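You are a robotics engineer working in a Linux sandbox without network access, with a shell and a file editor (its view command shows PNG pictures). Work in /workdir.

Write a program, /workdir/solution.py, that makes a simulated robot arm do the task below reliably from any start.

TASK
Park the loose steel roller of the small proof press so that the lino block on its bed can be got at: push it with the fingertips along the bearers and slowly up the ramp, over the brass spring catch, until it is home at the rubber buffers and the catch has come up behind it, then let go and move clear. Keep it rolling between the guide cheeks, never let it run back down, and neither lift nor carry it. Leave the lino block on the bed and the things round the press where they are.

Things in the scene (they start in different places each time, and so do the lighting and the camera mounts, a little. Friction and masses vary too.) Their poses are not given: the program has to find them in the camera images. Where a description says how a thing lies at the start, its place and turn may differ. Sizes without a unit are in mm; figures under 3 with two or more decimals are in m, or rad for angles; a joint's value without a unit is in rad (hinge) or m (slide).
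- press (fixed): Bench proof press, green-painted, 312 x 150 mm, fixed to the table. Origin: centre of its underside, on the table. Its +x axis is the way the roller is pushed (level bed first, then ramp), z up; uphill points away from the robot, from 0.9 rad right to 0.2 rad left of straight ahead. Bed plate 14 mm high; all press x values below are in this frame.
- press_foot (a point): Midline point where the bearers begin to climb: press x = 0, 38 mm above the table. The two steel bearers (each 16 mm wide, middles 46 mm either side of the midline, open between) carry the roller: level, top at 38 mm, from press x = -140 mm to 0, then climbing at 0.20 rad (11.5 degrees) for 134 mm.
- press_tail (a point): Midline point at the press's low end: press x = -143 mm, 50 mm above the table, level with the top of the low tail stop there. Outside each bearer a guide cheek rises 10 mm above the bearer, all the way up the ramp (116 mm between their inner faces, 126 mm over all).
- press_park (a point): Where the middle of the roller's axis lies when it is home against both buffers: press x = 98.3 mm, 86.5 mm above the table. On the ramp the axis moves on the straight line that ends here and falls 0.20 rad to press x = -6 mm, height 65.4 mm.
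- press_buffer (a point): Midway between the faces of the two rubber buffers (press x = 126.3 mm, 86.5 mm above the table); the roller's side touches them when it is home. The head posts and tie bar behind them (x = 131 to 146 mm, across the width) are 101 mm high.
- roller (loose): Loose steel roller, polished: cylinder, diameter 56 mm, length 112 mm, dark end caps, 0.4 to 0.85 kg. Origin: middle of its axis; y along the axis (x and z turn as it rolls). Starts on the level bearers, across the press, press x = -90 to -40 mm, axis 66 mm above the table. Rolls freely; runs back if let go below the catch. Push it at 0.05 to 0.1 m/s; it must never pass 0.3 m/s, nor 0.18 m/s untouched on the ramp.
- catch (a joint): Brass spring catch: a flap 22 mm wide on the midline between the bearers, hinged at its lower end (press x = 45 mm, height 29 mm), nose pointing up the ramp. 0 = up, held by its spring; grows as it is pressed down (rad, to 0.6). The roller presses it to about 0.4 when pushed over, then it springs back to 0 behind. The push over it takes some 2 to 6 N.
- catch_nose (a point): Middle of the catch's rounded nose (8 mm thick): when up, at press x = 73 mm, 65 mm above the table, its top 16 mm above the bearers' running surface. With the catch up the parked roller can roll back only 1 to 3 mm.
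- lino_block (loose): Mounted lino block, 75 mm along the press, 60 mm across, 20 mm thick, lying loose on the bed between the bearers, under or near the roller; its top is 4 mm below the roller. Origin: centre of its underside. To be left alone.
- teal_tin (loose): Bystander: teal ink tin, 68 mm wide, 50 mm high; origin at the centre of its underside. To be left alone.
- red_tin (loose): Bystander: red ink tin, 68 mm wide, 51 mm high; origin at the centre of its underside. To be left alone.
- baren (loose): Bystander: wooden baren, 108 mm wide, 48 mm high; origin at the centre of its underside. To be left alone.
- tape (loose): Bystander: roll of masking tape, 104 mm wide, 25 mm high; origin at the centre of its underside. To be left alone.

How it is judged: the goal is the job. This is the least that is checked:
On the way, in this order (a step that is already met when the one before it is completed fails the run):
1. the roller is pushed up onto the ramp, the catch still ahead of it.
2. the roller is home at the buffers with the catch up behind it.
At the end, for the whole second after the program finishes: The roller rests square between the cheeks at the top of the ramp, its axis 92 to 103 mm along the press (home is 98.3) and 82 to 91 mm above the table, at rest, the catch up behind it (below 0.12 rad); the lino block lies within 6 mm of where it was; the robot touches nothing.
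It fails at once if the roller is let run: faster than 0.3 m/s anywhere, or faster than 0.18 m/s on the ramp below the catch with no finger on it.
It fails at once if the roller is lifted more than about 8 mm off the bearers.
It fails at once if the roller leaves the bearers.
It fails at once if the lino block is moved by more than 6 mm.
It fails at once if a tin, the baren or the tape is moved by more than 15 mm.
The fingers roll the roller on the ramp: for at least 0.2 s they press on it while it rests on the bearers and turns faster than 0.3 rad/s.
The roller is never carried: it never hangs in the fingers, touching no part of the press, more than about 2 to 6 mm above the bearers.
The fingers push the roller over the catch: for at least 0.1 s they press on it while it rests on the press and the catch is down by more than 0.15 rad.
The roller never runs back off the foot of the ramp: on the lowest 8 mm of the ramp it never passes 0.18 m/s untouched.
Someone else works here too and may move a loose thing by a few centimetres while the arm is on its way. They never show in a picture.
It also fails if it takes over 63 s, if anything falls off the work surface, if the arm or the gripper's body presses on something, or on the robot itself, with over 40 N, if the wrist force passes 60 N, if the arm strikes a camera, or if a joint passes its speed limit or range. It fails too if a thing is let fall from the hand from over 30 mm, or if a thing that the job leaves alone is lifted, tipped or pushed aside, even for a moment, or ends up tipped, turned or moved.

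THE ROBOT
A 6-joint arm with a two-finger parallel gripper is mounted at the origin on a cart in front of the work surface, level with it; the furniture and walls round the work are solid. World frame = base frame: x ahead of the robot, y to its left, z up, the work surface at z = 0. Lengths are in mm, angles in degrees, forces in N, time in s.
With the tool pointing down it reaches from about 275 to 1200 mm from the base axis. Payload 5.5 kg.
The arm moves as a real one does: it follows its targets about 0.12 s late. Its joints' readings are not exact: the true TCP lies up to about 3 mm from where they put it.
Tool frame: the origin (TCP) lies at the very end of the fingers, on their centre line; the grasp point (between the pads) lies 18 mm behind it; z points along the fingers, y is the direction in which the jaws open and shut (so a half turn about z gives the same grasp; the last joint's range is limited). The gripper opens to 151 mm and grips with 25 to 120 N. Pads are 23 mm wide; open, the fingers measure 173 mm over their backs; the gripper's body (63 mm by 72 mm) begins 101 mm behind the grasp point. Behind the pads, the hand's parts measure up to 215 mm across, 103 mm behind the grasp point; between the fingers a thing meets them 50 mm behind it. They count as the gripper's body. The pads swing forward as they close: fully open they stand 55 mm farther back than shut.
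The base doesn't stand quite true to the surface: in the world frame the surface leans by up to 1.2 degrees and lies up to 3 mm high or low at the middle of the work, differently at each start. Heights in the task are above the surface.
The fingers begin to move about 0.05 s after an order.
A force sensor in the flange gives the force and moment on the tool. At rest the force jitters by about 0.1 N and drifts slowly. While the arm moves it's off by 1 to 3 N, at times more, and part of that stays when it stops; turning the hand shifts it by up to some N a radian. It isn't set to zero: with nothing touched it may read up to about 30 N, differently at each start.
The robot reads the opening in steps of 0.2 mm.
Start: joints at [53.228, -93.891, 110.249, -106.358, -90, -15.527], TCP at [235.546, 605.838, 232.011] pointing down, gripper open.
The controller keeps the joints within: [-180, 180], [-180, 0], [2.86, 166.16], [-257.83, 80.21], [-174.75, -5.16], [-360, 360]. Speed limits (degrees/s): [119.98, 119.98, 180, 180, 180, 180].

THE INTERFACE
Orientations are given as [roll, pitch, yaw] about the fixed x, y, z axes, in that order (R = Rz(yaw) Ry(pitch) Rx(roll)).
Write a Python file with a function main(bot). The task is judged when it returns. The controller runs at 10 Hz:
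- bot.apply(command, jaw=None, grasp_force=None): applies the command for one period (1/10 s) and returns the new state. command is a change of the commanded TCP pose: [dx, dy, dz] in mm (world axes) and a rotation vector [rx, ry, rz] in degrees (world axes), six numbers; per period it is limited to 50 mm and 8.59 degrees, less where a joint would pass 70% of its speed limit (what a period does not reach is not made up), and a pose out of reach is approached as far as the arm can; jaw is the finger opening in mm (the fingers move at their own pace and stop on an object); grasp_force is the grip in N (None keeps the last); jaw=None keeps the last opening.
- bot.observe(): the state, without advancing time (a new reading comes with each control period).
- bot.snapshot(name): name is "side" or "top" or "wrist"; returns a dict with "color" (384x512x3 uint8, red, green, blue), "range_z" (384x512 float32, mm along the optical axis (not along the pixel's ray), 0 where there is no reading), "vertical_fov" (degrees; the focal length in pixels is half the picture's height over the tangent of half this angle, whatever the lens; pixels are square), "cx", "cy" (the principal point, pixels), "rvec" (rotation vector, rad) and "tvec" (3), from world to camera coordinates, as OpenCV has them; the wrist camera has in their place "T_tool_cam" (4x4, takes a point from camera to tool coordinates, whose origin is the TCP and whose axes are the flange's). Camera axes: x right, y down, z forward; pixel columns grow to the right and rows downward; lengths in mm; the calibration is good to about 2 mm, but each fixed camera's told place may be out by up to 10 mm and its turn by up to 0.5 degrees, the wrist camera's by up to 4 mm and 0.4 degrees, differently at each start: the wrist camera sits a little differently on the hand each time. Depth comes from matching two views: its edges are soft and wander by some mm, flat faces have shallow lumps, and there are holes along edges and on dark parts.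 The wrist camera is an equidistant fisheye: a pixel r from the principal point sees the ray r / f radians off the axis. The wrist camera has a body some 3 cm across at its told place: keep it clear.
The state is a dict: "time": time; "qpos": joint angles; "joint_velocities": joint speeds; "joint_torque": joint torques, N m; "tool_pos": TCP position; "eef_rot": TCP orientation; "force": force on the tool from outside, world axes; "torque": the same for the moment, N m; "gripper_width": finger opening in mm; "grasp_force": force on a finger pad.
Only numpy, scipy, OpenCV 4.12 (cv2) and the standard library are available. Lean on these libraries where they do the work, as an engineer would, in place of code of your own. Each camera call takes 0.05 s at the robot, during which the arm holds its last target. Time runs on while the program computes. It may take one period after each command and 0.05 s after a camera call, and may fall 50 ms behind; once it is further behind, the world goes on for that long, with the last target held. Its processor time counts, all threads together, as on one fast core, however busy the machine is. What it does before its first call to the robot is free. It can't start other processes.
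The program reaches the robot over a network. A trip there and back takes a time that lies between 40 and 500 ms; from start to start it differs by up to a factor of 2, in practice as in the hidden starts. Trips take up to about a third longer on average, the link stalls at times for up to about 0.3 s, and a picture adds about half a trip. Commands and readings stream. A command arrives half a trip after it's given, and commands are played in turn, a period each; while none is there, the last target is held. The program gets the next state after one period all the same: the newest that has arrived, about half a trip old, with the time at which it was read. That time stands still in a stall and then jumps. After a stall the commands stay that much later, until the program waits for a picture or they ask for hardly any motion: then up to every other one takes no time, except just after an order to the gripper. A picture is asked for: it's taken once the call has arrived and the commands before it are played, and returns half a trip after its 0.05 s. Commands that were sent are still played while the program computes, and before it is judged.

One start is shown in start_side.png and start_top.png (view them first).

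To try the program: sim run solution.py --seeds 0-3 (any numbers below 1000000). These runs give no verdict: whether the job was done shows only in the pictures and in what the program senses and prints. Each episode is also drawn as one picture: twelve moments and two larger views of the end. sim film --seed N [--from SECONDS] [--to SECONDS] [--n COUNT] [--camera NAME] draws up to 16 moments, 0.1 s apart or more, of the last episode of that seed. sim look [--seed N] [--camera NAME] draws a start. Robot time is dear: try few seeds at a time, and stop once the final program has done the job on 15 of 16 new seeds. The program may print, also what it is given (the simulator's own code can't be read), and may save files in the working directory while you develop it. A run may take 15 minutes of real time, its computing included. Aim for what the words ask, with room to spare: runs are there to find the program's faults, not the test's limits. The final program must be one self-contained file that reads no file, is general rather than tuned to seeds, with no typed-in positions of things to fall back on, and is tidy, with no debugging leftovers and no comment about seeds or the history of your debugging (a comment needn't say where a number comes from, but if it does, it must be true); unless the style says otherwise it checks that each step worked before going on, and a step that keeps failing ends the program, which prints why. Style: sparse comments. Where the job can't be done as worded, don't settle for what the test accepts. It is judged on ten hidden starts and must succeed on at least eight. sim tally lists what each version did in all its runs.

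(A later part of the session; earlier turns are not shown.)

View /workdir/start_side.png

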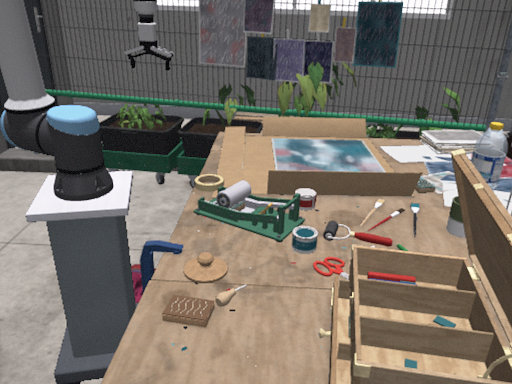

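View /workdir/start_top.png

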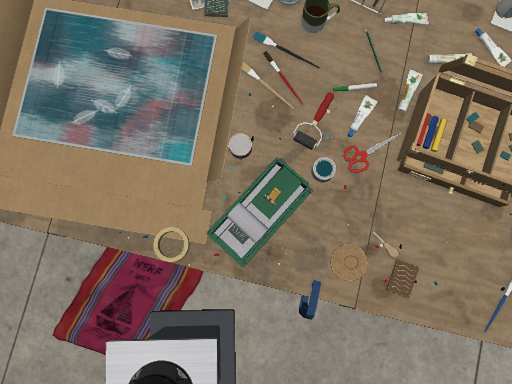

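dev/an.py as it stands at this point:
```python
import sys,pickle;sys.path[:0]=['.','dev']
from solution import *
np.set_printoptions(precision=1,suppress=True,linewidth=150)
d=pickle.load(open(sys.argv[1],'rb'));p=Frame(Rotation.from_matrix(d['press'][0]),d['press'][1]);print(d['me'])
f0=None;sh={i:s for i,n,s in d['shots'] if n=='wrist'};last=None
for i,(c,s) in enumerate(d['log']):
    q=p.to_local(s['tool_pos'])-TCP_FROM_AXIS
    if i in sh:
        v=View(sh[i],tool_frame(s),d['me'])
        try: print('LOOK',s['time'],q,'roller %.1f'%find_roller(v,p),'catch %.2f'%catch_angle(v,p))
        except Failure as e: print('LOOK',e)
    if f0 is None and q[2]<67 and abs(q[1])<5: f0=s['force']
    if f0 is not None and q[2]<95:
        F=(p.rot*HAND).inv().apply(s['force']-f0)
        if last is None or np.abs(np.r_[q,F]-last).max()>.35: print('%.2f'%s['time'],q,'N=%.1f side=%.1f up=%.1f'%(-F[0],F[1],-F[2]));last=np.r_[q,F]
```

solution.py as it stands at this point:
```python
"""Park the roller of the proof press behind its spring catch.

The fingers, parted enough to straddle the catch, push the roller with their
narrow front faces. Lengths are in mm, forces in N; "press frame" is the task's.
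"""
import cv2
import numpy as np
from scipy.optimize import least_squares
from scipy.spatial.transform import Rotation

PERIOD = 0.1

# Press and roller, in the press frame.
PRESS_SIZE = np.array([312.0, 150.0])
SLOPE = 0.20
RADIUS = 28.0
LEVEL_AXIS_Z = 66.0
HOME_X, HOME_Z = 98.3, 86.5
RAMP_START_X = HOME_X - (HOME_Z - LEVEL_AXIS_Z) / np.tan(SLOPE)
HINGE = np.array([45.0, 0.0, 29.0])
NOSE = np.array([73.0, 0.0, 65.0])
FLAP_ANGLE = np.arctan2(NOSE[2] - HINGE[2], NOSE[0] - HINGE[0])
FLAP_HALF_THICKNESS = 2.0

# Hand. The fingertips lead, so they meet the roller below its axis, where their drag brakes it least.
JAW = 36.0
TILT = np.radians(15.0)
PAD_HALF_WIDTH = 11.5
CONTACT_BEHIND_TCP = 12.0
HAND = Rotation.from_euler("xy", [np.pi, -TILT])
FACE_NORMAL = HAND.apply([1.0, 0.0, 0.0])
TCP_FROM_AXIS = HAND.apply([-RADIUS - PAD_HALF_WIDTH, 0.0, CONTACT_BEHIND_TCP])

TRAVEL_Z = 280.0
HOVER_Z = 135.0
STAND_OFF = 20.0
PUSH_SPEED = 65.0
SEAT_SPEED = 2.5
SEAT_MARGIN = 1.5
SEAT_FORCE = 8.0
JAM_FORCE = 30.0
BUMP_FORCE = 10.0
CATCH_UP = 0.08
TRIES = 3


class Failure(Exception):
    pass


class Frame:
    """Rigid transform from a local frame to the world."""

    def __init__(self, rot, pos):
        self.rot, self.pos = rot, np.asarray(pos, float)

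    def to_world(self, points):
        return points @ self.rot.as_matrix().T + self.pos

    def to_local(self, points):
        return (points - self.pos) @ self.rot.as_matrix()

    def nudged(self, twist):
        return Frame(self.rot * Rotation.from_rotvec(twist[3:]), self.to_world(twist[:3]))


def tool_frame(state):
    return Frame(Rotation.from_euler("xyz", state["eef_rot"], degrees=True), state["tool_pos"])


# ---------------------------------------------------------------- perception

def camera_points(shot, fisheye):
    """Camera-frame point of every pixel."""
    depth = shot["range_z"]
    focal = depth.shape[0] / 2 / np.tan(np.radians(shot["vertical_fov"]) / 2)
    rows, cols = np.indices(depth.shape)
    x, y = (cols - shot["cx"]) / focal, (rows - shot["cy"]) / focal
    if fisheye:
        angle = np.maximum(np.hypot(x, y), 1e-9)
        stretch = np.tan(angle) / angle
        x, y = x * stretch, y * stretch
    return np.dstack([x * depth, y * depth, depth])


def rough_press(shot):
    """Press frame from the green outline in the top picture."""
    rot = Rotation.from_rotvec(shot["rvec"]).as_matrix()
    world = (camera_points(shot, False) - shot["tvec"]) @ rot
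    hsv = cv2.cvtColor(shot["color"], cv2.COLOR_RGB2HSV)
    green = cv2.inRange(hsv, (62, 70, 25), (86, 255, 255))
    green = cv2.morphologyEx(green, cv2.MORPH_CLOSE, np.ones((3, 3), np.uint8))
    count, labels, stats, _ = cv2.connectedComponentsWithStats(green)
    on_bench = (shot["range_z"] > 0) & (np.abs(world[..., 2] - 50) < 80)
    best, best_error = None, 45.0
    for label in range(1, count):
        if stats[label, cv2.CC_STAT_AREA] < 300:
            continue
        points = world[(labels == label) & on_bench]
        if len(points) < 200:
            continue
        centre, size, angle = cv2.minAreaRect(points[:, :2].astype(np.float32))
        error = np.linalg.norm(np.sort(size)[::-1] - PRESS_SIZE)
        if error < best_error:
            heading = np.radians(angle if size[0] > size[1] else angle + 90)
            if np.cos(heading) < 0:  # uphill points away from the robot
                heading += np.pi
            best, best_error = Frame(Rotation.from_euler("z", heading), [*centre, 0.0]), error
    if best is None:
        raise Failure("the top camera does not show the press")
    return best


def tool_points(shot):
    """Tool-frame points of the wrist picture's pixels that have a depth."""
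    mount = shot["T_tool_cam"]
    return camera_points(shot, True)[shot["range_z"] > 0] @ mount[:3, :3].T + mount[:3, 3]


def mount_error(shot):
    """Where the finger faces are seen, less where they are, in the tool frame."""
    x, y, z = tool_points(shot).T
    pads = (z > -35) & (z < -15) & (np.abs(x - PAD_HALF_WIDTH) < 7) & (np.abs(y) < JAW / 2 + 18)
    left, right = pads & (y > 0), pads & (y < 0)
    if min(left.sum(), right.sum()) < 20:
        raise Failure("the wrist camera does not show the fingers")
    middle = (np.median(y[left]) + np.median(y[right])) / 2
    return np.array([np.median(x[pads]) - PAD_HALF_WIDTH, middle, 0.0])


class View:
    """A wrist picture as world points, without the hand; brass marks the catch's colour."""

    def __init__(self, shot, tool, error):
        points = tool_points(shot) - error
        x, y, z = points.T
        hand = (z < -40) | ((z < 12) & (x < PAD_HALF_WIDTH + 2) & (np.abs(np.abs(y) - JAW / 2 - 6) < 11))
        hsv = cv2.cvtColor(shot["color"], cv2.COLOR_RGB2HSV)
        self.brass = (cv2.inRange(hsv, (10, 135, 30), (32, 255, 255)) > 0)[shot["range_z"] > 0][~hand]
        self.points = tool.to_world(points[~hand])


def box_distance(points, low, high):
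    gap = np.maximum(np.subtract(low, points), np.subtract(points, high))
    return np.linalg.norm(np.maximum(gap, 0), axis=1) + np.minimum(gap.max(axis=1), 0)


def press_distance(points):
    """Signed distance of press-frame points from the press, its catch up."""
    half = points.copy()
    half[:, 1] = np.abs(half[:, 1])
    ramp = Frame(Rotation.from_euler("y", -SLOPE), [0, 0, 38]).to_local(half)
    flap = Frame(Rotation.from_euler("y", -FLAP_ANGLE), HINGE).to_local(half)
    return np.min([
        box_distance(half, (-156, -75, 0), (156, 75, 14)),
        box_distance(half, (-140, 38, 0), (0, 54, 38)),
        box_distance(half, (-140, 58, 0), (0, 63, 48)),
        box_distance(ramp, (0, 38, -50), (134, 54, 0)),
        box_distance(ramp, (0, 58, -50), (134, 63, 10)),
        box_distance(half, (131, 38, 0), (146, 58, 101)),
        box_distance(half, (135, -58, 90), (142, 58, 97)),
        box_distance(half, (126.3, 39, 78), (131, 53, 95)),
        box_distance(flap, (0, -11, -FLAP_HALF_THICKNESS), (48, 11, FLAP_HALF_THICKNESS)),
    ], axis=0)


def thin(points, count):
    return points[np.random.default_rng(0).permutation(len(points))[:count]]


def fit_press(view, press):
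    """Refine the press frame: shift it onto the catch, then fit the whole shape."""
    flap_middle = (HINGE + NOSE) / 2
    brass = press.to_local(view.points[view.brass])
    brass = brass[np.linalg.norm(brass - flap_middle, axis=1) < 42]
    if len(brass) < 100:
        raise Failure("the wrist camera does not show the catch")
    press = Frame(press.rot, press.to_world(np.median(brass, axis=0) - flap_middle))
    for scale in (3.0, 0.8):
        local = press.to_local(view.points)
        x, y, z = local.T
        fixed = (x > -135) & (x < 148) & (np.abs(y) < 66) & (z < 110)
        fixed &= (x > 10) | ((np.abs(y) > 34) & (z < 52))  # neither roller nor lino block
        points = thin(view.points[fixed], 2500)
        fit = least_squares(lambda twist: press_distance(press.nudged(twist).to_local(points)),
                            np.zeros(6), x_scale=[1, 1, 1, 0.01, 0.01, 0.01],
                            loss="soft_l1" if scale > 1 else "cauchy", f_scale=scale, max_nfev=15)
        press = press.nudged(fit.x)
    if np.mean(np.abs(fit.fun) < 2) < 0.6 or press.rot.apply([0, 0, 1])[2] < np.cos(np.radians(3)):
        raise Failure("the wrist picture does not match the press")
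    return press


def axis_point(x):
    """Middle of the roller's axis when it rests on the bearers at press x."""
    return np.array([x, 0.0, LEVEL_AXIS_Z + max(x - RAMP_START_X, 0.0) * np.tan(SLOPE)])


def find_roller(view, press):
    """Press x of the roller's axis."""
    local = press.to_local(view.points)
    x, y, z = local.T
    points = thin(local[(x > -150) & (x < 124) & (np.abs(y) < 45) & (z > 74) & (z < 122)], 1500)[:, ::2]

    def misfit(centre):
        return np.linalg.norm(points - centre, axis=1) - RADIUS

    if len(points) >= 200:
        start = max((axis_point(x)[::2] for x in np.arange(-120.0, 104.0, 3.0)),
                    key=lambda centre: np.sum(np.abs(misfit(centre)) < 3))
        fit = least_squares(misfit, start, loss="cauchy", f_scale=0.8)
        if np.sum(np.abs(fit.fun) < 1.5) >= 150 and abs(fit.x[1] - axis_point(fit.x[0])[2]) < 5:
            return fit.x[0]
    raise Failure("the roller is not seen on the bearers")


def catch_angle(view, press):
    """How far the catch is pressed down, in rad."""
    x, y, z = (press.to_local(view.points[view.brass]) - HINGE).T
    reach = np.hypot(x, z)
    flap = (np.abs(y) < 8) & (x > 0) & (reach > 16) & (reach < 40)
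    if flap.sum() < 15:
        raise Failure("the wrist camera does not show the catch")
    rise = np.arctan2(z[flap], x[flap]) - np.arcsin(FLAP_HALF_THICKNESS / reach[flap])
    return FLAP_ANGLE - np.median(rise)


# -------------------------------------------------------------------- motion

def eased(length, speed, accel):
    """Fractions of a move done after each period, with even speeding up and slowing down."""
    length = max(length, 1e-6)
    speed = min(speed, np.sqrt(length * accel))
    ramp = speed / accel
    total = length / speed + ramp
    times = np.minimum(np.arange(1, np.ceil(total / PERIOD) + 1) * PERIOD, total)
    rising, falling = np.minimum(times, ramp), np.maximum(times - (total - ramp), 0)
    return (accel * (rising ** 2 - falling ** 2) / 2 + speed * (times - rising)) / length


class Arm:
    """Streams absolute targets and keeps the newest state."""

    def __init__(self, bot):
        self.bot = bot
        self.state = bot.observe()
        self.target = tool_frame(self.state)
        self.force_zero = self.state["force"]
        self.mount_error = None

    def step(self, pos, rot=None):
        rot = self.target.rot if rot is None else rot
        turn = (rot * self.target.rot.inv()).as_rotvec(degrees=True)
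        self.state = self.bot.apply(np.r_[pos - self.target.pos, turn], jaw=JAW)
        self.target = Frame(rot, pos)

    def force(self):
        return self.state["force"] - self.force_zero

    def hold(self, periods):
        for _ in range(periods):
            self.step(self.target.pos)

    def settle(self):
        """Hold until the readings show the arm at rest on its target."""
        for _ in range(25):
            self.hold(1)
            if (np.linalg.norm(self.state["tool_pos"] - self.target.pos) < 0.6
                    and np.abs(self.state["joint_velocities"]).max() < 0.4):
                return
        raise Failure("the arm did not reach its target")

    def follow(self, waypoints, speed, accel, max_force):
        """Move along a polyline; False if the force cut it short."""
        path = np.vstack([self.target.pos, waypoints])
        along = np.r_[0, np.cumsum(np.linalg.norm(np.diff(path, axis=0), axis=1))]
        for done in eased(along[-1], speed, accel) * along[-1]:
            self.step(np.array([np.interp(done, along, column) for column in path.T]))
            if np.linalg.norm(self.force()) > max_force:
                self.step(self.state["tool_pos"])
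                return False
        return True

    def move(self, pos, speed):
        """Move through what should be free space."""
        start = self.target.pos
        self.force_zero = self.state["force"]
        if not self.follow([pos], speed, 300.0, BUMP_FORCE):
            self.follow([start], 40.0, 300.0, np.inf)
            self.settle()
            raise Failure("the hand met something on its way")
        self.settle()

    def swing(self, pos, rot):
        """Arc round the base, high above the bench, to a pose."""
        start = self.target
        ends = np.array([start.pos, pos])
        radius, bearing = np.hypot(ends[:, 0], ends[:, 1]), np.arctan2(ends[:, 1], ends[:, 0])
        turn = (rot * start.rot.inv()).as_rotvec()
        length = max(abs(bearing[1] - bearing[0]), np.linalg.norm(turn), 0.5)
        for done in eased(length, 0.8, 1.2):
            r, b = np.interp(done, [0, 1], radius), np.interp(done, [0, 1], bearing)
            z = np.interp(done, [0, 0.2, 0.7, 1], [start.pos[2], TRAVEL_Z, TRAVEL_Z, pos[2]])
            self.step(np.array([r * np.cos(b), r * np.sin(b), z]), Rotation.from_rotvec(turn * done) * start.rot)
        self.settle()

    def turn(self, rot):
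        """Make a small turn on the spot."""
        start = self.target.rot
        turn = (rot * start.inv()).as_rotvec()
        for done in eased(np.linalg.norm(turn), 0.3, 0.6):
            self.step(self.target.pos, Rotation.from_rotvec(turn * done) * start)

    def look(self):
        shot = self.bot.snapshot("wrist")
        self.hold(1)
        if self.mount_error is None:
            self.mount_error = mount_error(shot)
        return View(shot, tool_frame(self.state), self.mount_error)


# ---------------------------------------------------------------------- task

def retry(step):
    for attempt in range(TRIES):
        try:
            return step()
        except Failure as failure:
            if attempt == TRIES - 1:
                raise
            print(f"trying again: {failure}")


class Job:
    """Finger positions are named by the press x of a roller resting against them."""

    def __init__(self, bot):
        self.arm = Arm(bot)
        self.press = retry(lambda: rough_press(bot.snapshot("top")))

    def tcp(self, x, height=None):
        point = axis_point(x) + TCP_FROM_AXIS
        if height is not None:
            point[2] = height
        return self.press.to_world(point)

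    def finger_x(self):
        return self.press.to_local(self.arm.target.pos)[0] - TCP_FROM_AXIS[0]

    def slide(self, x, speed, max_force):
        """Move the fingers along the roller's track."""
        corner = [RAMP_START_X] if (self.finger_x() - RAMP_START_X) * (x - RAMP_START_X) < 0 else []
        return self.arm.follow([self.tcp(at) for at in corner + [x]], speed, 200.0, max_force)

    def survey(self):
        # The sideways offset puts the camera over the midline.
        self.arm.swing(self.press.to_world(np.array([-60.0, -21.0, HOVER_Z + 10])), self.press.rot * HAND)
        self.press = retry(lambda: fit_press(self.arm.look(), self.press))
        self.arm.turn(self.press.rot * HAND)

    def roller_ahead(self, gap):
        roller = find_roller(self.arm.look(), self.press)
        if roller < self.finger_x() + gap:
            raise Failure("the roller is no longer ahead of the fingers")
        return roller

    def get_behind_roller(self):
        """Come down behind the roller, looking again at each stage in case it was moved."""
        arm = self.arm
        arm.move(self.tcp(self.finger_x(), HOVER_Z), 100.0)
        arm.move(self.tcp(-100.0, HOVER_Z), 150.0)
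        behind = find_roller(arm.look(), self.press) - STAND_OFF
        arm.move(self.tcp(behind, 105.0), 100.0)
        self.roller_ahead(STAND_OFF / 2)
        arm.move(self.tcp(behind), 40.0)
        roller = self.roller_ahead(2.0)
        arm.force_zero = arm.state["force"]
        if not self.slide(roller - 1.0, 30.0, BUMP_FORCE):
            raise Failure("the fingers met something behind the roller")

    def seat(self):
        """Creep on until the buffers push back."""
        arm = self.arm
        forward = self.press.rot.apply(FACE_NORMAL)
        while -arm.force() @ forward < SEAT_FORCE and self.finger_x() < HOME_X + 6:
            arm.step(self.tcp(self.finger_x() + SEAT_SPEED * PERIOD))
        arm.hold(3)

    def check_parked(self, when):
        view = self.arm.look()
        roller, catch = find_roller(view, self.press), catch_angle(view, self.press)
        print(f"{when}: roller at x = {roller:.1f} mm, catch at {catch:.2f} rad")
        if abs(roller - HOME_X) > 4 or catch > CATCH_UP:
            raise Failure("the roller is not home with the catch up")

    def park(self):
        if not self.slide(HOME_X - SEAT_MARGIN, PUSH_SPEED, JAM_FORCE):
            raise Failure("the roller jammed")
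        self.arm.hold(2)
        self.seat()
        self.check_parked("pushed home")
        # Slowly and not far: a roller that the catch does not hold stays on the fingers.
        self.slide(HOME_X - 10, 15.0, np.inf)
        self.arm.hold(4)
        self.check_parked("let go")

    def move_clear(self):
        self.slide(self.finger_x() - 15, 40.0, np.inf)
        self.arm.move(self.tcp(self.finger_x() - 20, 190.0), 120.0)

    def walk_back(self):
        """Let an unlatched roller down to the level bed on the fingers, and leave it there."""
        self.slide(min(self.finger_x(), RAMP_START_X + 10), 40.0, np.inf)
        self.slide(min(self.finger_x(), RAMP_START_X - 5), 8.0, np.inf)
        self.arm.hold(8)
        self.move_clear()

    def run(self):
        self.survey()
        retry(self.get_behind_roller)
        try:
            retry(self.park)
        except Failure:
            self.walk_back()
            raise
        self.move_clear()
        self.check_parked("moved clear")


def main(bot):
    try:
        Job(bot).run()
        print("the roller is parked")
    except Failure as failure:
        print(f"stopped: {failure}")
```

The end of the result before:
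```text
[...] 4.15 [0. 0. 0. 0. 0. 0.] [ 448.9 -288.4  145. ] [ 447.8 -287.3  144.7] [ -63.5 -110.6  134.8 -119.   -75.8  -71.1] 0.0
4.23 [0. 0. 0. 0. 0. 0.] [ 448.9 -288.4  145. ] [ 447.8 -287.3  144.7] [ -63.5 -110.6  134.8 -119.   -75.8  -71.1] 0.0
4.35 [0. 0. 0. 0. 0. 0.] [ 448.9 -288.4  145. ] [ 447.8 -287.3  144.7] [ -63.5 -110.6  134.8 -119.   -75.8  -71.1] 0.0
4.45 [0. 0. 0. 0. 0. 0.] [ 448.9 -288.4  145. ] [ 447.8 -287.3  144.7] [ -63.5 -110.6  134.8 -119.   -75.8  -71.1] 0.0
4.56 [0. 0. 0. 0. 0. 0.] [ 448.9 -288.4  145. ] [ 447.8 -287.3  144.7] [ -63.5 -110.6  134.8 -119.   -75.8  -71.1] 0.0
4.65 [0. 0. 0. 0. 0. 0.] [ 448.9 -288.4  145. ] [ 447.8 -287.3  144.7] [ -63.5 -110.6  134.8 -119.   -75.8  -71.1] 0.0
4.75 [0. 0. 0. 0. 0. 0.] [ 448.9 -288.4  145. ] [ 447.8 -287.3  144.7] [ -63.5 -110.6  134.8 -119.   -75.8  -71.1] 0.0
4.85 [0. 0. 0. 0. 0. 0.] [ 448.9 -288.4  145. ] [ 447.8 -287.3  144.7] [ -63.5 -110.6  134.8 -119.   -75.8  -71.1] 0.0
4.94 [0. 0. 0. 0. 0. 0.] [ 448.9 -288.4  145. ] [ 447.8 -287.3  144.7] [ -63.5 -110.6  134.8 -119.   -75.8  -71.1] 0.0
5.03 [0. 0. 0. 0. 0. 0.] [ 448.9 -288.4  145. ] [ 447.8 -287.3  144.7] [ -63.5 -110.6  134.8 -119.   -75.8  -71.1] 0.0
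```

```bash
cd /workdir; sed -i 's/eased(length, 0.8, 1.2)/eased(length, 0.55, 1.0)/' solution.py
cat solution.py dev/tail.py > dev/logged.py; sim run dev/logged.py --seeds 1,3
cat solution.py > dev/diag.py; cat >> dev/diag.py <<'E'

def _run(self):
    self.survey(); self.get_behind_roller()
    for x in (5,15,25,35):
        self.slide(x,PUSH_SPEED,JAM_FORCE); self.arm.hold(3); print(x,find_roller(self.arm.look(),self.press))
    self.slide(70,PUSH_SPEED,JAM_FORCE); self.arm.hold(3)
    try: self.check_parked("on catch")
    except Failure as e: print(e)
    self.walk_back(); print(find_roller(self.arm.look(),self.press)); self.arm.hold(15); print(find_roller(self.arm.look(),self.press))
Job.run=_run
E
cat dev/tail.py >> dev/diag.py; sim run dev/diag.py --seeds 4
```

```text
seed 1: ran (24.93 s, 0.11 s of it while the program computed)
  peaks (forces smoothed over 0.04 s; joint_speed as a share of its limit): {'wrist_N': 15.43, 'joint_speed': 0.33}
  printed:
    pushed home: roller at x = 98.8 mm, catch at -0.02 rad
    let go: roller at x = 97.1 mm, catch at -0.03 rad
    moved clear: roller at x = 96.9 mm, catch at -0.04 rad
    the roller is parked
    /workdir/data/r_1799213865_510.pkl
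seed 3: ran (26.78 s, 0.1 s of it while the program computed)
  peaks (forces smoothed over 0.04 s; joint_speed as a share of its limit): {'wrist_N': 14.99, 'joint_speed': 0.32}
  printed:
    pushed home: roller at x = 99.1 mm, catch at -0.02 rad
    let go: roller at x = 97.3 mm, catch at -0.02 rad
    moved clear: roller at x = 97.1 mm, catch at -0.02 rad
    the roller is parked
    /workdir/data/r_1799213865_465.pkl
seed 1 drawn, picture: /workdir/pics/film_12_1.png
seed 3 drawn, picture: /workdir/pics/film_12_3.png
2 run
seed 4: ran (35.61 s, 0.14 s of it while the program computed)
  peaks (forces smoothed over 0.04 s; joint_speed as a share of its limit): {'wrist_N': 3.72, 'joint_speed': 0.26}
  printed:
    5 5.659406537833234
    15 15.57632473716651
    25 25.622436517968133
    35 35.59275853965934
    the wrist camera does not show the catch
    -3.6623725819371873
    -3.66789952901273
    the roller is parked
    /workdir/data/r_1799213892_507.pkl
seed 4 drawn, picture: /workdir/pics/film_13_4.png
1 run
```

```bash
cd /workdir; python3 - <<'E'
import pickle,cv2,numpy as np
d=pickle.load(open('data/r_1799213892_507.pkl','rb'))
w=[s for i,n,s in d['shots'] if n=='wrist'][4:]
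ims=[cv2.resize(s['color'][110:290,170:400,::-1],None,fx=2.2,fy=2.2,interpolation=cv2.INTER_CUBIC) for s in w[:6]]
top=np.vstack([np.hstack(ims[:3]),np.hstack(ims[3:6])])
hp=[]
for s in w[:4]:
    g=s['color'][125:215,230:350].astype('f4').mean(2); h=g-cv2.GaussianBlur(g,(0,0),2.5)
    hp.append(cv2.resize(np.clip(128+h*30,0,255).astype('u1'),(379,400),interpolation=cv2.INTER_CUBIC))
b=cv2.cvtColor(np.hstack(hp),cv2.COLOR_GRAY2BGR)
cv2.imwrite('pics/a.png',np.vstack([top[:,:b.shape[1]],b]))
E
python3 dev/an.py data/r_1799213892_507.pkl | awk '/LOOK/ || NR%4==0'|tail -50
```

View /workdir/pics/a.png

```text
LOOK 5.9 [-34.6 -19.6 166.8] roller -59.5 catch -0.02
LOOK 9.725 [-100.     0.   156.8] roller -59.2 catch -0.01
LOOK 11.6583 [-79.2   0.  126.8] roller -59.0 catch -0.01
LOOK 14.4917 [-79.2   0.   66. ] roller -58.8 catch -0.00
14.49 [-79.2   0.   66. ] N=0.1 side=-0.2 up=0.3
15.20 [-72.9   0.   66. ] N=0.0 side=-0.1 up=0.0
15.58 [-61.8  -0.   66. ] N=0.2 side=-0.1 up=0.1
15.98 [-52.3   0.   66. ] N=1.3 side=0.4 up=-0.5
16.38 [-28.   0.  66.] N=0.8 side=0.2 up=-0.2
16.80 [-1.6 -0.  66.5] N=3.2 side=0.4 up=1.8
LOOK 17.6083 [ 4.8  0.  67.4] roller 5.7 catch -0.01
17.61 [ 4.8  0.  67.4] N=2.3 side=0.0 up=1.2
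18.31 [11.2  0.  68.7] N=1.7 side=0.3 up=-0.4
LOOK 19.0333 [14.8  0.  69.4] roller 15.6 catch -0.01
19.09 [14.8  0.  69.4] N=2.4 side=0.3 up=0.7
19.79 [23.5  0.  71.3] N=2.1 side=0.2 up=0.7
LOOK 20.4333 [24.8  0.  71.5] roller 25.6 catch -0.01
20.78 [24.8  0.  71.5] N=2.8 side=-0.1 up=0.9
21.22 [34.   0.  73.4] N=1.4 side=-0.1 up=0.7
LOOK the wrist camera does not show the catch
22.35 [35.8  0.  73.7] N=2.9 side=-0.7 up=0.7
22.76 [54.2  0.  77.4] N=4.4 side=0.7 up=2.3
LOOK the wrist camera does not show the catch
24.28 [65.9 -0.  79.8] N=0.9 side=-0.2 up=-0.4
24.65 [51.7  0.  76.9] N=1.4 side=-0.8 up=-0.7
25.07 [36.2  0.  73.8] N=-0.2 side=-0.3 up=-1.2
25.47 [21.1  0.  70.8] N=0.4 side=0.4 up=-1.0
25.88 [ 7.7  0.  68. ] N=0.6 side=-0.1 up=-0.0
26.28 [ 5.2  0.  67.5] N=0.4 side=-0.4 up=-0.7
26.68 [ 2.1  0.  66.9] N=0.5 side=-0.3 up=-0.5
27.09 [-1.2  0.  66.2] N=0.4 side=-0.1 up=0.1
27.48 [-4.1 -0.  66. ] N=-0.5 side=-0.0 up=-0.1
27.82 [-6.9  0.  66. ] N=-0.7 side=0.1 up=0.3
28.88 [-8.5 -0.  66. ] N=-0.8 side=0.2 up=-0.0
29.27 [-20.7   0.   66. ] N=-0.2 side=0.4 up=-0.5
29.68 [-24.4   0.   76.5] N=-0.4 side=-0.3 up=-1.3
LOOK 31.75 [-42.8   0.  211.8] roller -3.7 catch -0.03
LOOK 33.8417 [-42.8   0.  211.8] roller -3.7 catch -0.02
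```

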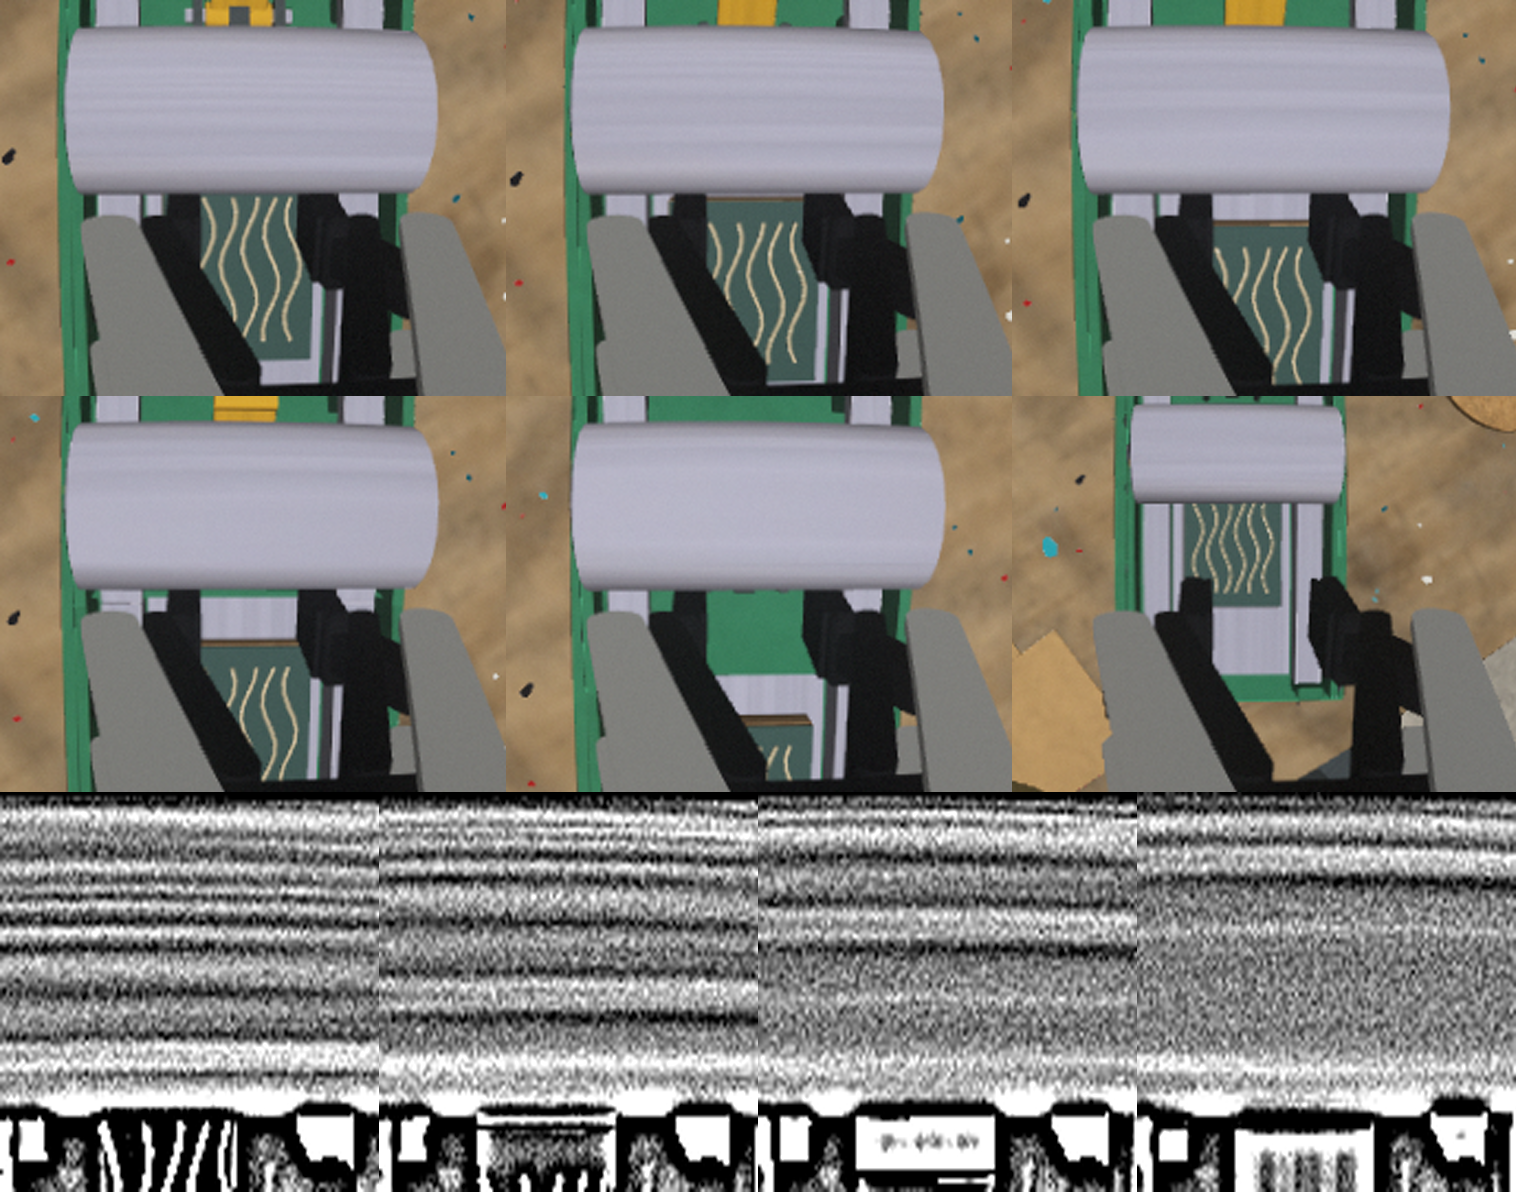

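```bash
cd /workdir; sed -i 's/^STAND_OFF = 20.0/STAND_OFF = 16.0/' solution.py; sed -n '/^# -.* motion/,$p' solution.py; sim run solution.py --seeds 100-105
```

```text
# -------------------------------------------------------------------- motion

def eased(length, speed, accel):
    """Fractions of a move done after each period, with even speeding up and slowing down."""
    length = max(length, 1e-6)
    speed = min(speed, np.sqrt(length * accel))
    ramp = speed / accel
    total = length / speed + ramp
    times = np.minimum(np.arange(1, np.ceil(total / PERIOD) + 1) * PERIOD, total)
    rising, falling = np.minimum(times, ramp), np.maximum(times - (total - ramp), 0)
    return (accel * (rising ** 2 - falling ** 2) / 2 + speed * (times - rising)) / length


class Arm:
    """Streams absolute targets and keeps the newest state."""

    def __init__(self, bot):
        self.bot = bot
        self.state = bot.observe()
        self.target = tool_frame(self.state)
        self.force_zero = self.state["force"]
        self.mount_error = None

    def step(self, pos, rot=None):
        rot = self.target.rot if rot is None else rot
        turn = (rot * self.target.rot.inv()).as_rotvec(degrees=True)
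        self.state = self.bot.apply(np.r_[pos - self.target.pos, turn], jaw=JAW)
        self.target = Frame(rot, pos)

    def force(self):
        return self.state["force"] - self.force_zero

    def hold(self, periods):
        for _ in range(periods):
            self.step(self.target.pos)

    def settle(self):
        """Hold until the readings show the arm at rest on its target."""
        for _ in range(25):
            self.hold(1)
            if (np.linalg.norm(self.state["tool_pos"] - self.target.pos) < 0.6
                    and np.abs(self.state["joint_velocities"]).max() < 0.4):
                return
        raise Failure("the arm did not reach its target")

    def follow(self, waypoints, speed, accel, max_force):
        """Move along a polyline; False if the force cut it short."""
        path = np.vstack([self.target.pos, waypoints])
        along = np.r_[0, np.cumsum(np.linalg.norm(np.diff(path, axis=0), axis=1))]
        for done in eased(along[-1], speed, accel) * along[-1]:
            self.step(np.array([np.interp(done, along, column) for column in path.T]))
            if np.linalg.norm(self.force()) > max_force:
                self.step(self.state["tool_pos"])
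                return False
        return True

    def move(self, pos, speed):
        """Move through what should be free space."""
        start = self.target.pos
        self.force_zero = self.state["force"]
        if not self.follow([pos], speed, 300.0, BUMP_FORCE):
            self.follow([start], 40.0, 300.0, np.inf)
            self.settle()
            raise Failure("the hand met something on its way")
        self.settle()

    def swing(self, pos, rot):
        """Arc round the base, high above the bench, to a pose."""
        start = self.target
        ends = np.array([start.pos, pos])
        radius, bearing = np.hypot(ends[:, 0], ends[:, 1]), np.arctan2(ends[:, 1], ends[:, 0])
        turn = (rot * start.rot.inv()).as_rotvec()
        length = max(abs(bearing[1] - bearing[0]), np.linalg.norm(turn), 0.5)
        for done in eased(length, 0.55, 1.0):
            r, b = np.interp(done, [0, 1], radius), np.interp(done, [0, 1], bearing)
            z = np.interp(done, [0, 0.2, 0.7, 1], [start.pos[2], TRAVEL_Z, TRAVEL_Z, pos[2]])
            self.step(np.array([r * np.cos(b), r * np.sin(b), z]), Rotation.from_rotvec(turn * done) * start.rot)
        self.settle()

    def turn(self, rot):
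        """Make a small turn on the spot."""
        start = self.target.rot
        turn = (rot * start.inv()).as_rotvec()
        for done in eased(np.linalg.norm(turn), 0.3, 0.6):
            self.step(self.target.pos, Rotation.from_rotvec(turn * done) * start)

    def look(self):
        shot = self.bot.snapshot("wrist")
        self.hold(1)
        if self.mount_error is None:
            self.mount_error = mount_error(shot)
        return View(shot, tool_frame(self.state), self.mount_error)


# ---------------------------------------------------------------------- task

def retry(step):
    for attempt in range(TRIES):
        try:
            return step()
        except Failure as failure:
            if attempt == TRIES - 1:
                raise
            print(f"trying again: {failure}")


class Job:
    """Finger positions are named by the press x of a roller resting against them."""

    def __init__(self, bot):
        self.arm = Arm(bot)
        self.press = retry(lambda: rough_press(bot.snapshot("top")))

    def tcp(self, x, height=None):
        point = axis_point(x) + TCP_FROM_AXIS
        if height is not None:
            point[2] = height
        return self.press.to_world(point)

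    def finger_x(self):
        return self.press.to_local(self.arm.target.pos)[0] - TCP_FROM_AXIS[0]

    def slide(self, x, speed, max_force):
        """Move the fingers along the roller's track."""
        corner = [RAMP_START_X] if (self.finger_x() - RAMP_START_X) * (x - RAMP_START_X) < 0 else []
        return self.arm.follow([self.tcp(at) for at in corner + [x]], speed, 200.0, max_force)

    def survey(self):
        # The sideways offset puts the camera over the midline.
        self.arm.swing(self.press.to_world(np.array([-60.0, -21.0, HOVER_Z + 10])), self.press.rot * HAND)
        self.press = retry(lambda: fit_press(self.arm.look(), self.press))
        self.arm.turn(self.press.rot * HAND)

    def roller_ahead(self, gap):
        roller = find_roller(self.arm.look(), self.press)
        if roller < self.finger_x() + gap:
            raise Failure("the roller is no longer ahead of the fingers")
        return roller

    def get_behind_roller(self):
        """Come down behind the roller, looking again at each stage in case it was moved."""
        arm = self.arm
        arm.move(self.tcp(self.finger_x(), HOVER_Z), 100.0)
        arm.move(self.tcp(-100.0, HOVER_Z), 150.0)
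        behind = find_roller(arm.look(), self.press) - STAND_OFF
        arm.move(self.tcp(behind, 105.0), 100.0)
        self.roller_ahead(STAND_OFF / 2)
        arm.move(self.tcp(behind), 40.0)
        roller = self.roller_ahead(2.0)
        arm.force_zero = arm.state["force"]
        if not self.slide(roller - 1.0, 30.0, BUMP_FORCE):
            raise Failure("the fingers met something behind the roller")

    def seat(self):
        """Creep on until the buffers push back."""
        arm = self.arm
        forward = self.press.rot.apply(FACE_NORMAL)
        while -arm.force() @ forward < SEAT_FORCE and self.finger_x() < HOME_X + 6:
            arm.step(self.tcp(self.finger_x() + SEAT_SPEED * PERIOD))
        arm.hold(3)

    def check_parked(self, when):
        view = self.arm.look()
        roller, catch = find_roller(view, self.press), catch_angle(view, self.press)
        print(f"{when}: roller at x = {roller:.1f} mm, catch at {catch:.2f} rad")
        if abs(roller - HOME_X) > 4 or catch > CATCH_UP:
            raise Failure("the roller is not home with the catch up")

    def park(self):
        if not self.slide(HOME_X - SEAT_MARGIN, PUSH_SPEED, JAM_FORCE):
            raise Failure("the roller jammed")
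        self.arm.hold(2)
        self.seat()
        self.check_parked("pushed home")
        # Slowly and not far: a roller that the catch does not hold stays on the fingers.
        self.slide(HOME_X - 10, 15.0, np.inf)
        self.arm.hold(4)
        self.check_parked("let go")

    def move_clear(self):
        self.slide(self.finger_x() - 15, 40.0, np.inf)
        self.arm.move(self.tcp(self.finger_x() - 20, 190.0), 120.0)

    def walk_back(self):
        """Let an unlatched roller down to the level bed on the fingers, and leave it there."""
        self.slide(min(self.finger_x(), RAMP_START_X + 10), 40.0, np.inf)
        self.slide(min(self.finger_x(), RAMP_START_X - 5), 8.0, np.inf)
        self.arm.hold(8)
        self.move_clear()

    def run(self):
        self.survey()
        retry(self.get_behind_roller)
        try:
            retry(self.park)
        except Failure:
            self.walk_back()
            raise
        self.move_clear()
        self.check_parked("moved clear")


def main(bot):
    try:
        Job(bot).run()
        print("the roller is parked")
    except Failure as failure:
        print(f"stopped: {failure}")
seed 100: ran (28.06 s, 0.17 s of it while the program computed)
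  peaks (forces smoothed over 0.04 s; joint_speed as a share of its limit): {'wrist_N': 15.41, 'joint_speed': 0.23}
  printed:
    pushed home: roller at x = 98.5 mm, catch at -0.05 rad
    let go: roller at x = 96.7 mm, catch at -0.05 rad
    moved clear: roller at x = 96.9 mm, catch at -0.04 rad
    the roller is parked
seed 101: ran (26.82 s, 0.15 s of it while the program computed)
  peaks (forces smoothed over 0.04 s; joint_speed as a share of its limit): {'wrist_N': 13.61, 'joint_speed': 0.32}
  printed:
    pushed home: roller at x = 98.9 mm, catch at -0.03 rad
    let go: roller at x = 97.1 mm, catch at -0.03 rad
    moved clear: roller at x = 97.0 mm, catch at -0.05 rad
    the roller is parked
seed 102: ran (28.02 s, 0.12 s of it while the program computed)
  peaks (forces smoothed over 0.04 s; joint_speed as a share of its limit): {'wrist_N': 14.89, 'joint_speed': 0.29}
  printed:
    pushed home: roller at x = 98.6 mm, catch at -0.03 rad
    let go: roller at x = 96.9 mm, catch at -0.04 rad
    moved clear: roller at x = 96.9 mm, catch at -0.03 rad
    the roller is parked
seed 103: ran (25.42 s, 0.24 s of it while the program computed)
  peaks (forces smoothed over 0.04 s; joint_speed as a share of its limit): {'wrist_N': 16.36, 'joint_speed': 0.32}
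  printed:
    pushed home: roller at x = 98.7 mm, catch at -0.02 rad
    let go: roller at x = 96.9 mm, catch at -0.02 rad
    moved clear: roller at x = 96.8 mm, catch at -0.03 rad
    the roller is parked
seed 104: ran (27.19 s, 0.12 s of it while the program computed)
  peaks (forces smoothed over 0.04 s; joint_speed as a share of its limit): {'wrist_N': 14.69, 'joint_speed': 0.27}
  printed:
    pushed home: roller at x = 98.4 mm, catch at -0.04 rad
    let go: roller at x = 96.7 mm, catch at -0.04 rad
    moved clear: roller at x = 96.7 mm, catch at -0.04 rad
    the roller is parked
seed 105: ran (28.67 s, 0.12 s of it while the program computed)
  peaks (forces smoothed over 0.04 s; joint_speed as a share of its limit): {'wrist_N': 14.88, 'joint_speed': 0.33}
  printed:
    pushed home: roller at x = 99.0 mm, catch at -0.02 rad
    let go: roller at x = 97.1 mm, catch at -0.02 rad
    moved clear: roller at x = 97.1 mm, catch at -0.03 rad
    the roller is parked
seed 100 drawn, picture: /workdir/pics/film_19_100.png
seed 101 drawn, picture: /workdir/pics/film_19_101.png
seed 102 drawn, picture: /workdir/pics/film_19_102.png
seed 103 drawn, picture: /workdir/pics/film_19_103.png
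seed 104 drawn, picture: /workdir/pics/film_19_104.png
seed 105 drawn, picture: /workdir/pics/film_19_105.png
6 run
```

```bash
cd /workdir; sim run solution.py --seeds 106-115 | grep -v drawn; sim tally solution.py; ls pics | grep film_2
```

```text
seed 106: ran (25.3 s, 0.14 s of it while the program computed)
  peaks (forces smoothed over 0.04 s; joint_speed as a share of its limit): {'wrist_N': 13.6, 'joint_speed': 0.32}
  printed:
    pushed home: roller at x = 98.6 mm, catch at -0.02 rad
    let go: roller at x = 96.7 mm, catch at -0.03 rad
    moved clear: roller at x = 96.9 mm, catch at -0.03 rad
    the roller is parked
seed 107: ran (25.37 s, 0.21 s of it while the program computed)
  peaks (forces smoothed over 0.04 s; joint_speed as a share of its limit): {'wrist_N': 12.46, 'joint_speed': 0.33}
  printed:
    pushed home: roller at x = 98.2 mm, catch at -0.04 rad
    let go: roller at x = 96.4 mm, catch at -0.04 rad
    moved clear: roller at x = 97.0 mm, catch at -0.03 rad
    the roller is parked
seed 108: ran (28.93 s, 0.12 s of it while the program computed)
  peaks (forces smoothed over 0.04 s; joint_speed as a share of its limit): {'wrist_N': 16.39, 'joint_speed': 0.32}
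  printed:
    pushed home: roller at x = 99.1 mm, catch at -0.01 rad
    let go: roller at x = 97.2 mm, catch at -0.01 rad
    moved clear: roller at x = 97.2 mm, catch at -0.03 rad
    the roller is parked
seed 109: ran (26.47 s, 0.13 s of it while the program computed)
  peaks (forces smoothed over 0.04 s; joint_speed as a share of its limit): {'wrist_N': 12.68, 'joint_speed': 0.32}
  printed:
    pushed home: roller at x = 98.1 mm, catch at -0.05 rad
    let go: roller at x = 96.4 mm, catch at -0.04 rad
    moved clear: roller at x = 96.8 mm, catch at -0.03 rad
    the roller is parked
seed 110: ran (26.62 s, 0.11 s of it while the program computed)
  peaks (forces smoothed over 0.04 s; joint_speed as a share of its limit): {'wrist_N': 13.05, 'joint_speed': 0.33}
  printed:
    pushed home: roller at x = 98.5 mm, catch at -0.03 rad
    let go: roller at x = 96.8 mm, catch at -0.04 rad
    moved clear: roller at x = 97.2 mm, catch at -0.03 rad
    the roller is parked
seed 111: ran (29.05 s, 0.11 s of it while the program computed)
  peaks (forces smoothed over 0.04 s; joint_speed as a share of its limit): {'wrist_N': 18.28, 'joint_speed': 0.33}
  printed:
    pushed home: roller at x = 98.5 mm, catch at -0.02 rad
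    let go: roller at x = 96.7 mm, catch at -0.03 rad
    moved clear: roller at x = 97.2 mm, catch at -0.01 rad
    the roller is parked
seed 112: ran (27.42 s, 0.13 s of it while the program computed)
  peaks (forces smoothed over 0.04 s; joint_speed as a share of its limit): {'wrist_N': 13.62, 'joint_speed': 0.25}
  printed:
    pushed home: roller at x = 99.0 mm, catch at -0.02 rad
    let go: roller at x = 97.1 mm, catch at -0.03 rad
    moved clear: roller at x = 97.3 mm, catch at -0.02 rad
    the roller is parked
seed 113: ran (28.06 s, 0.18 s of it while the program computed)
  peaks (forces smoothed over 0.04 s; joint_speed as a share of its limit): {'wrist_N': 16.75, 'joint_speed': 0.33}
  printed:
    pushed home: roller at x = 98.5 mm, catch at -0.04 rad
    let go: roller at x = 96.7 mm, catch at -0.05 rad
    moved clear: roller at x = 96.9 mm, catch at -0.02 rad
    the roller is parked
seed 114: ran (25.96 s, 0.15 s of it while the program computed)
  peaks (forces smoothed over 0.04 s; joint_speed as a share of its limit): {'wrist_N': 14.71, 'joint_speed': 0.33}
  printed:
    pushed home: roller at x = 98.7 mm, catch at -0.02 rad
    let go: roller at x = 97.0 mm, catch at -0.01 rad
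    moved clear: roller at x = 97.3 mm, catch at -0.02 rad
    the roller is parked
seed 115: ran (25.69 s, 0.17 s of it while the program computed)
  peaks (forces smoothed over 0.04 s; joint_speed as a share of its limit): {'wrist_N': 15.6, 'joint_speed': 0.31}
  printed:
    pushed home: roller at x = 98.0 mm, catch at -0.04 rad
    let go: roller at x = 96.1 mm, catch at -0.04 rad
    moved clear: roller at x = 97.1 mm, catch at -0.01 rad
    the roller is parked
10 run
version 1, dev/grab.py: 4 runs, on seeds 0-3; peak wrist force 0 N, highest fall 0 mm, largest shift of a thing to be left alone 0 mm
version 2, dev/grab2.py: 2 runs, on seeds 0-1; peak wrist force 2 N, highest fall 0 mm, largest shift of a thing to be left alone 0 mm
version 3, dev/logged.py: 1 runs, on seeds 0; peak wrist force 17 N, highest fall 0 mm, largest shift of a thing to be left alone 0 mm
version 4, dev/logged.py: 3 runs, on seeds 1-3; peak wrist force 12 N, highest fall 0 mm, largest shift of a thing to be left alone 0 mm
version 5, dev/logged.py: 2 runs, on seeds 1,3; peak wrist force 15 N, highest fall 0 mm, largest shift of a thing to be left alone 0 mm
version 6, dev/diag.py: 1 runs, on seeds 4; peak wrist force 4 N, highest fall 0 mm, largest shift of a thing to be left alone 0 mm
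version 7, solution.py as it stands: 16 runs, on seeds 100-115; peak wrist force 18 N, highest fall 0 mm, largest shift of a thing to be left alone 0 mm
film_29_106.png
film_29_107.png
film_29_108.png
film_29_109.png
film_29_110.png
film_29_111.png
film_29_112.png
film_29_113.png
film_29_114.png
film_29_115.png
```

View /workdir/pics/film_29_111.png

```bash
cd /workdir; python3 - <<'E'
import cv2,glob,numpy as np
ims=[cv2.resize(cv2.imread(f)[770:1000,200:420],None,fx=1.4,fy=1.4) for f in sorted(glob.glob('pics/film_*_1[01][0-9].png'))]
cv2.imwrite('pics/a.png',np.vstack([np.hstack(ims[i:i+4]) for i in range(0,16,4)]))
E
```

View /workdir/pics/a.png

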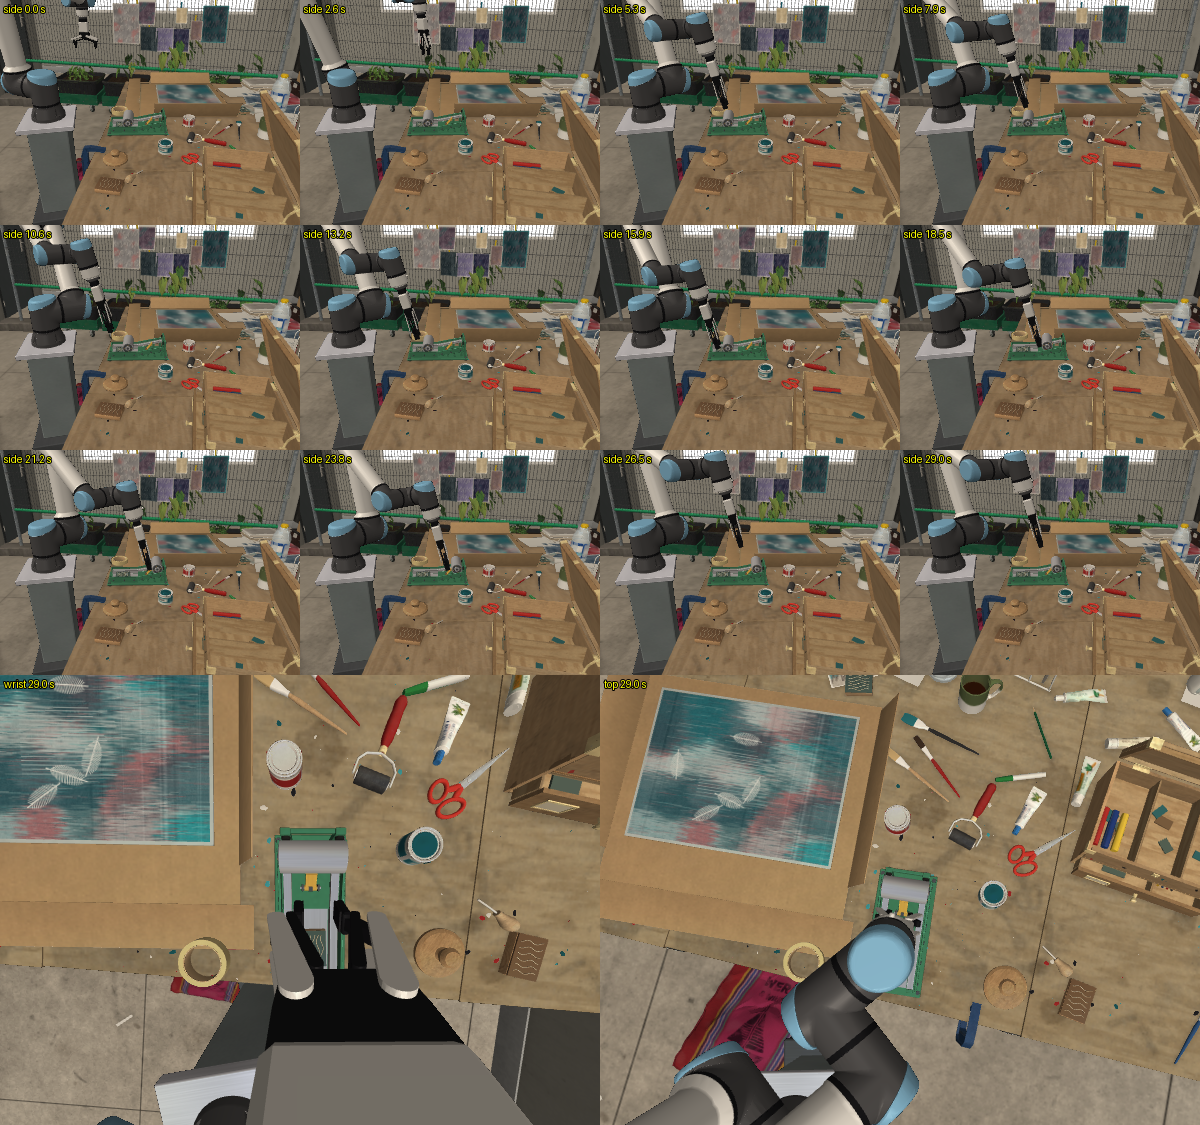

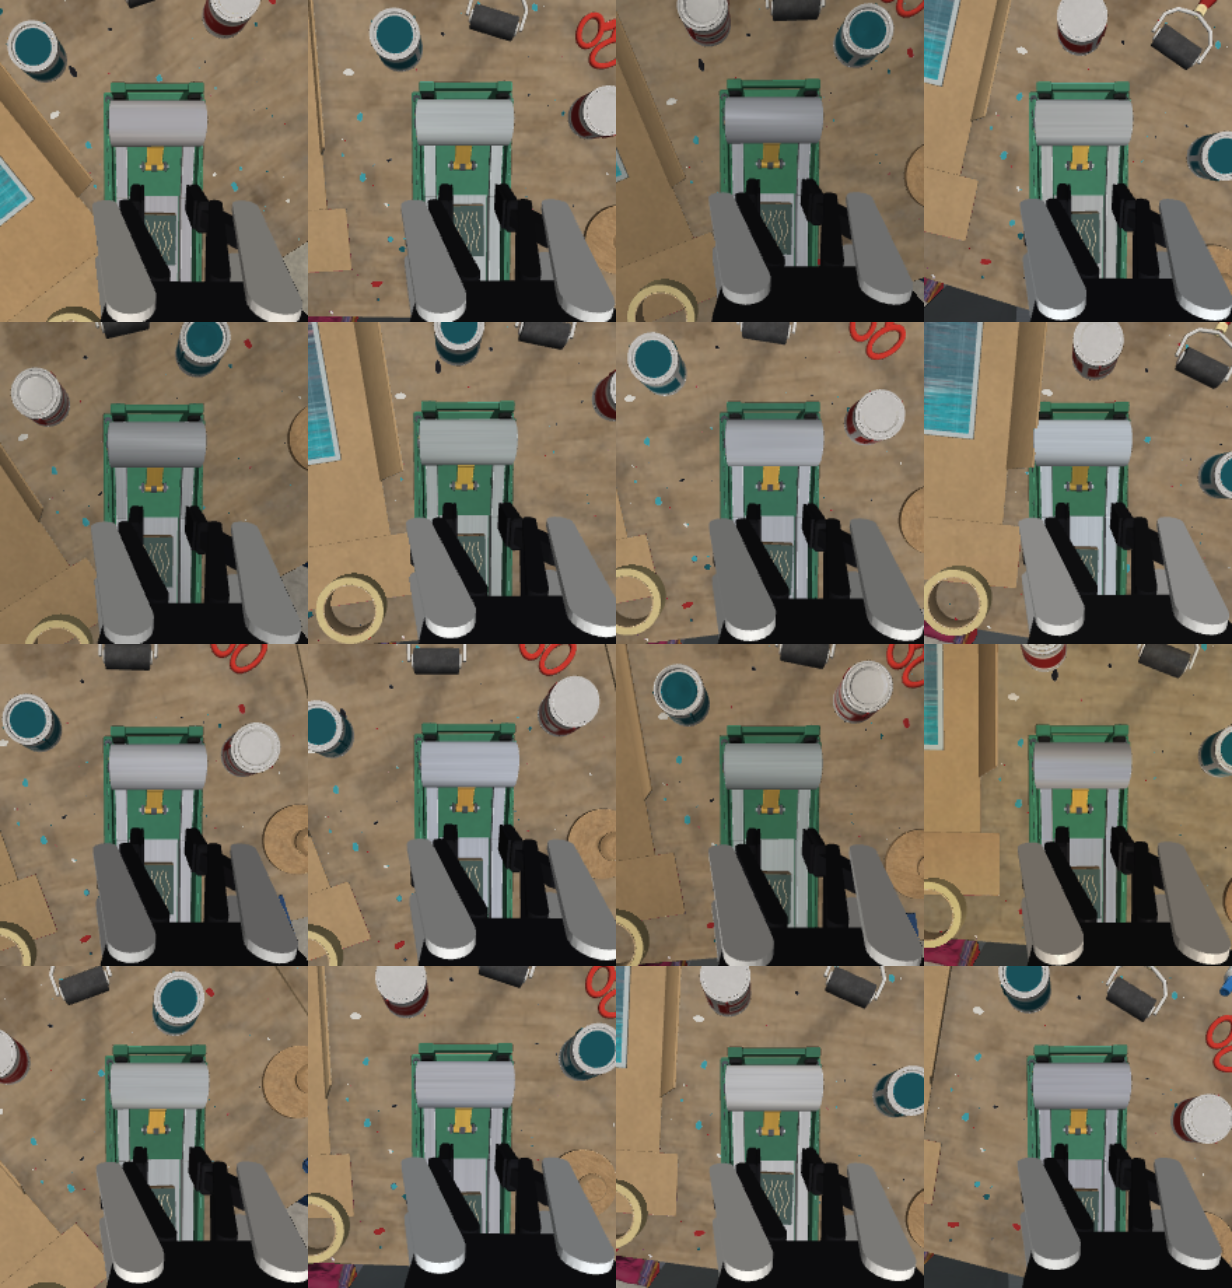

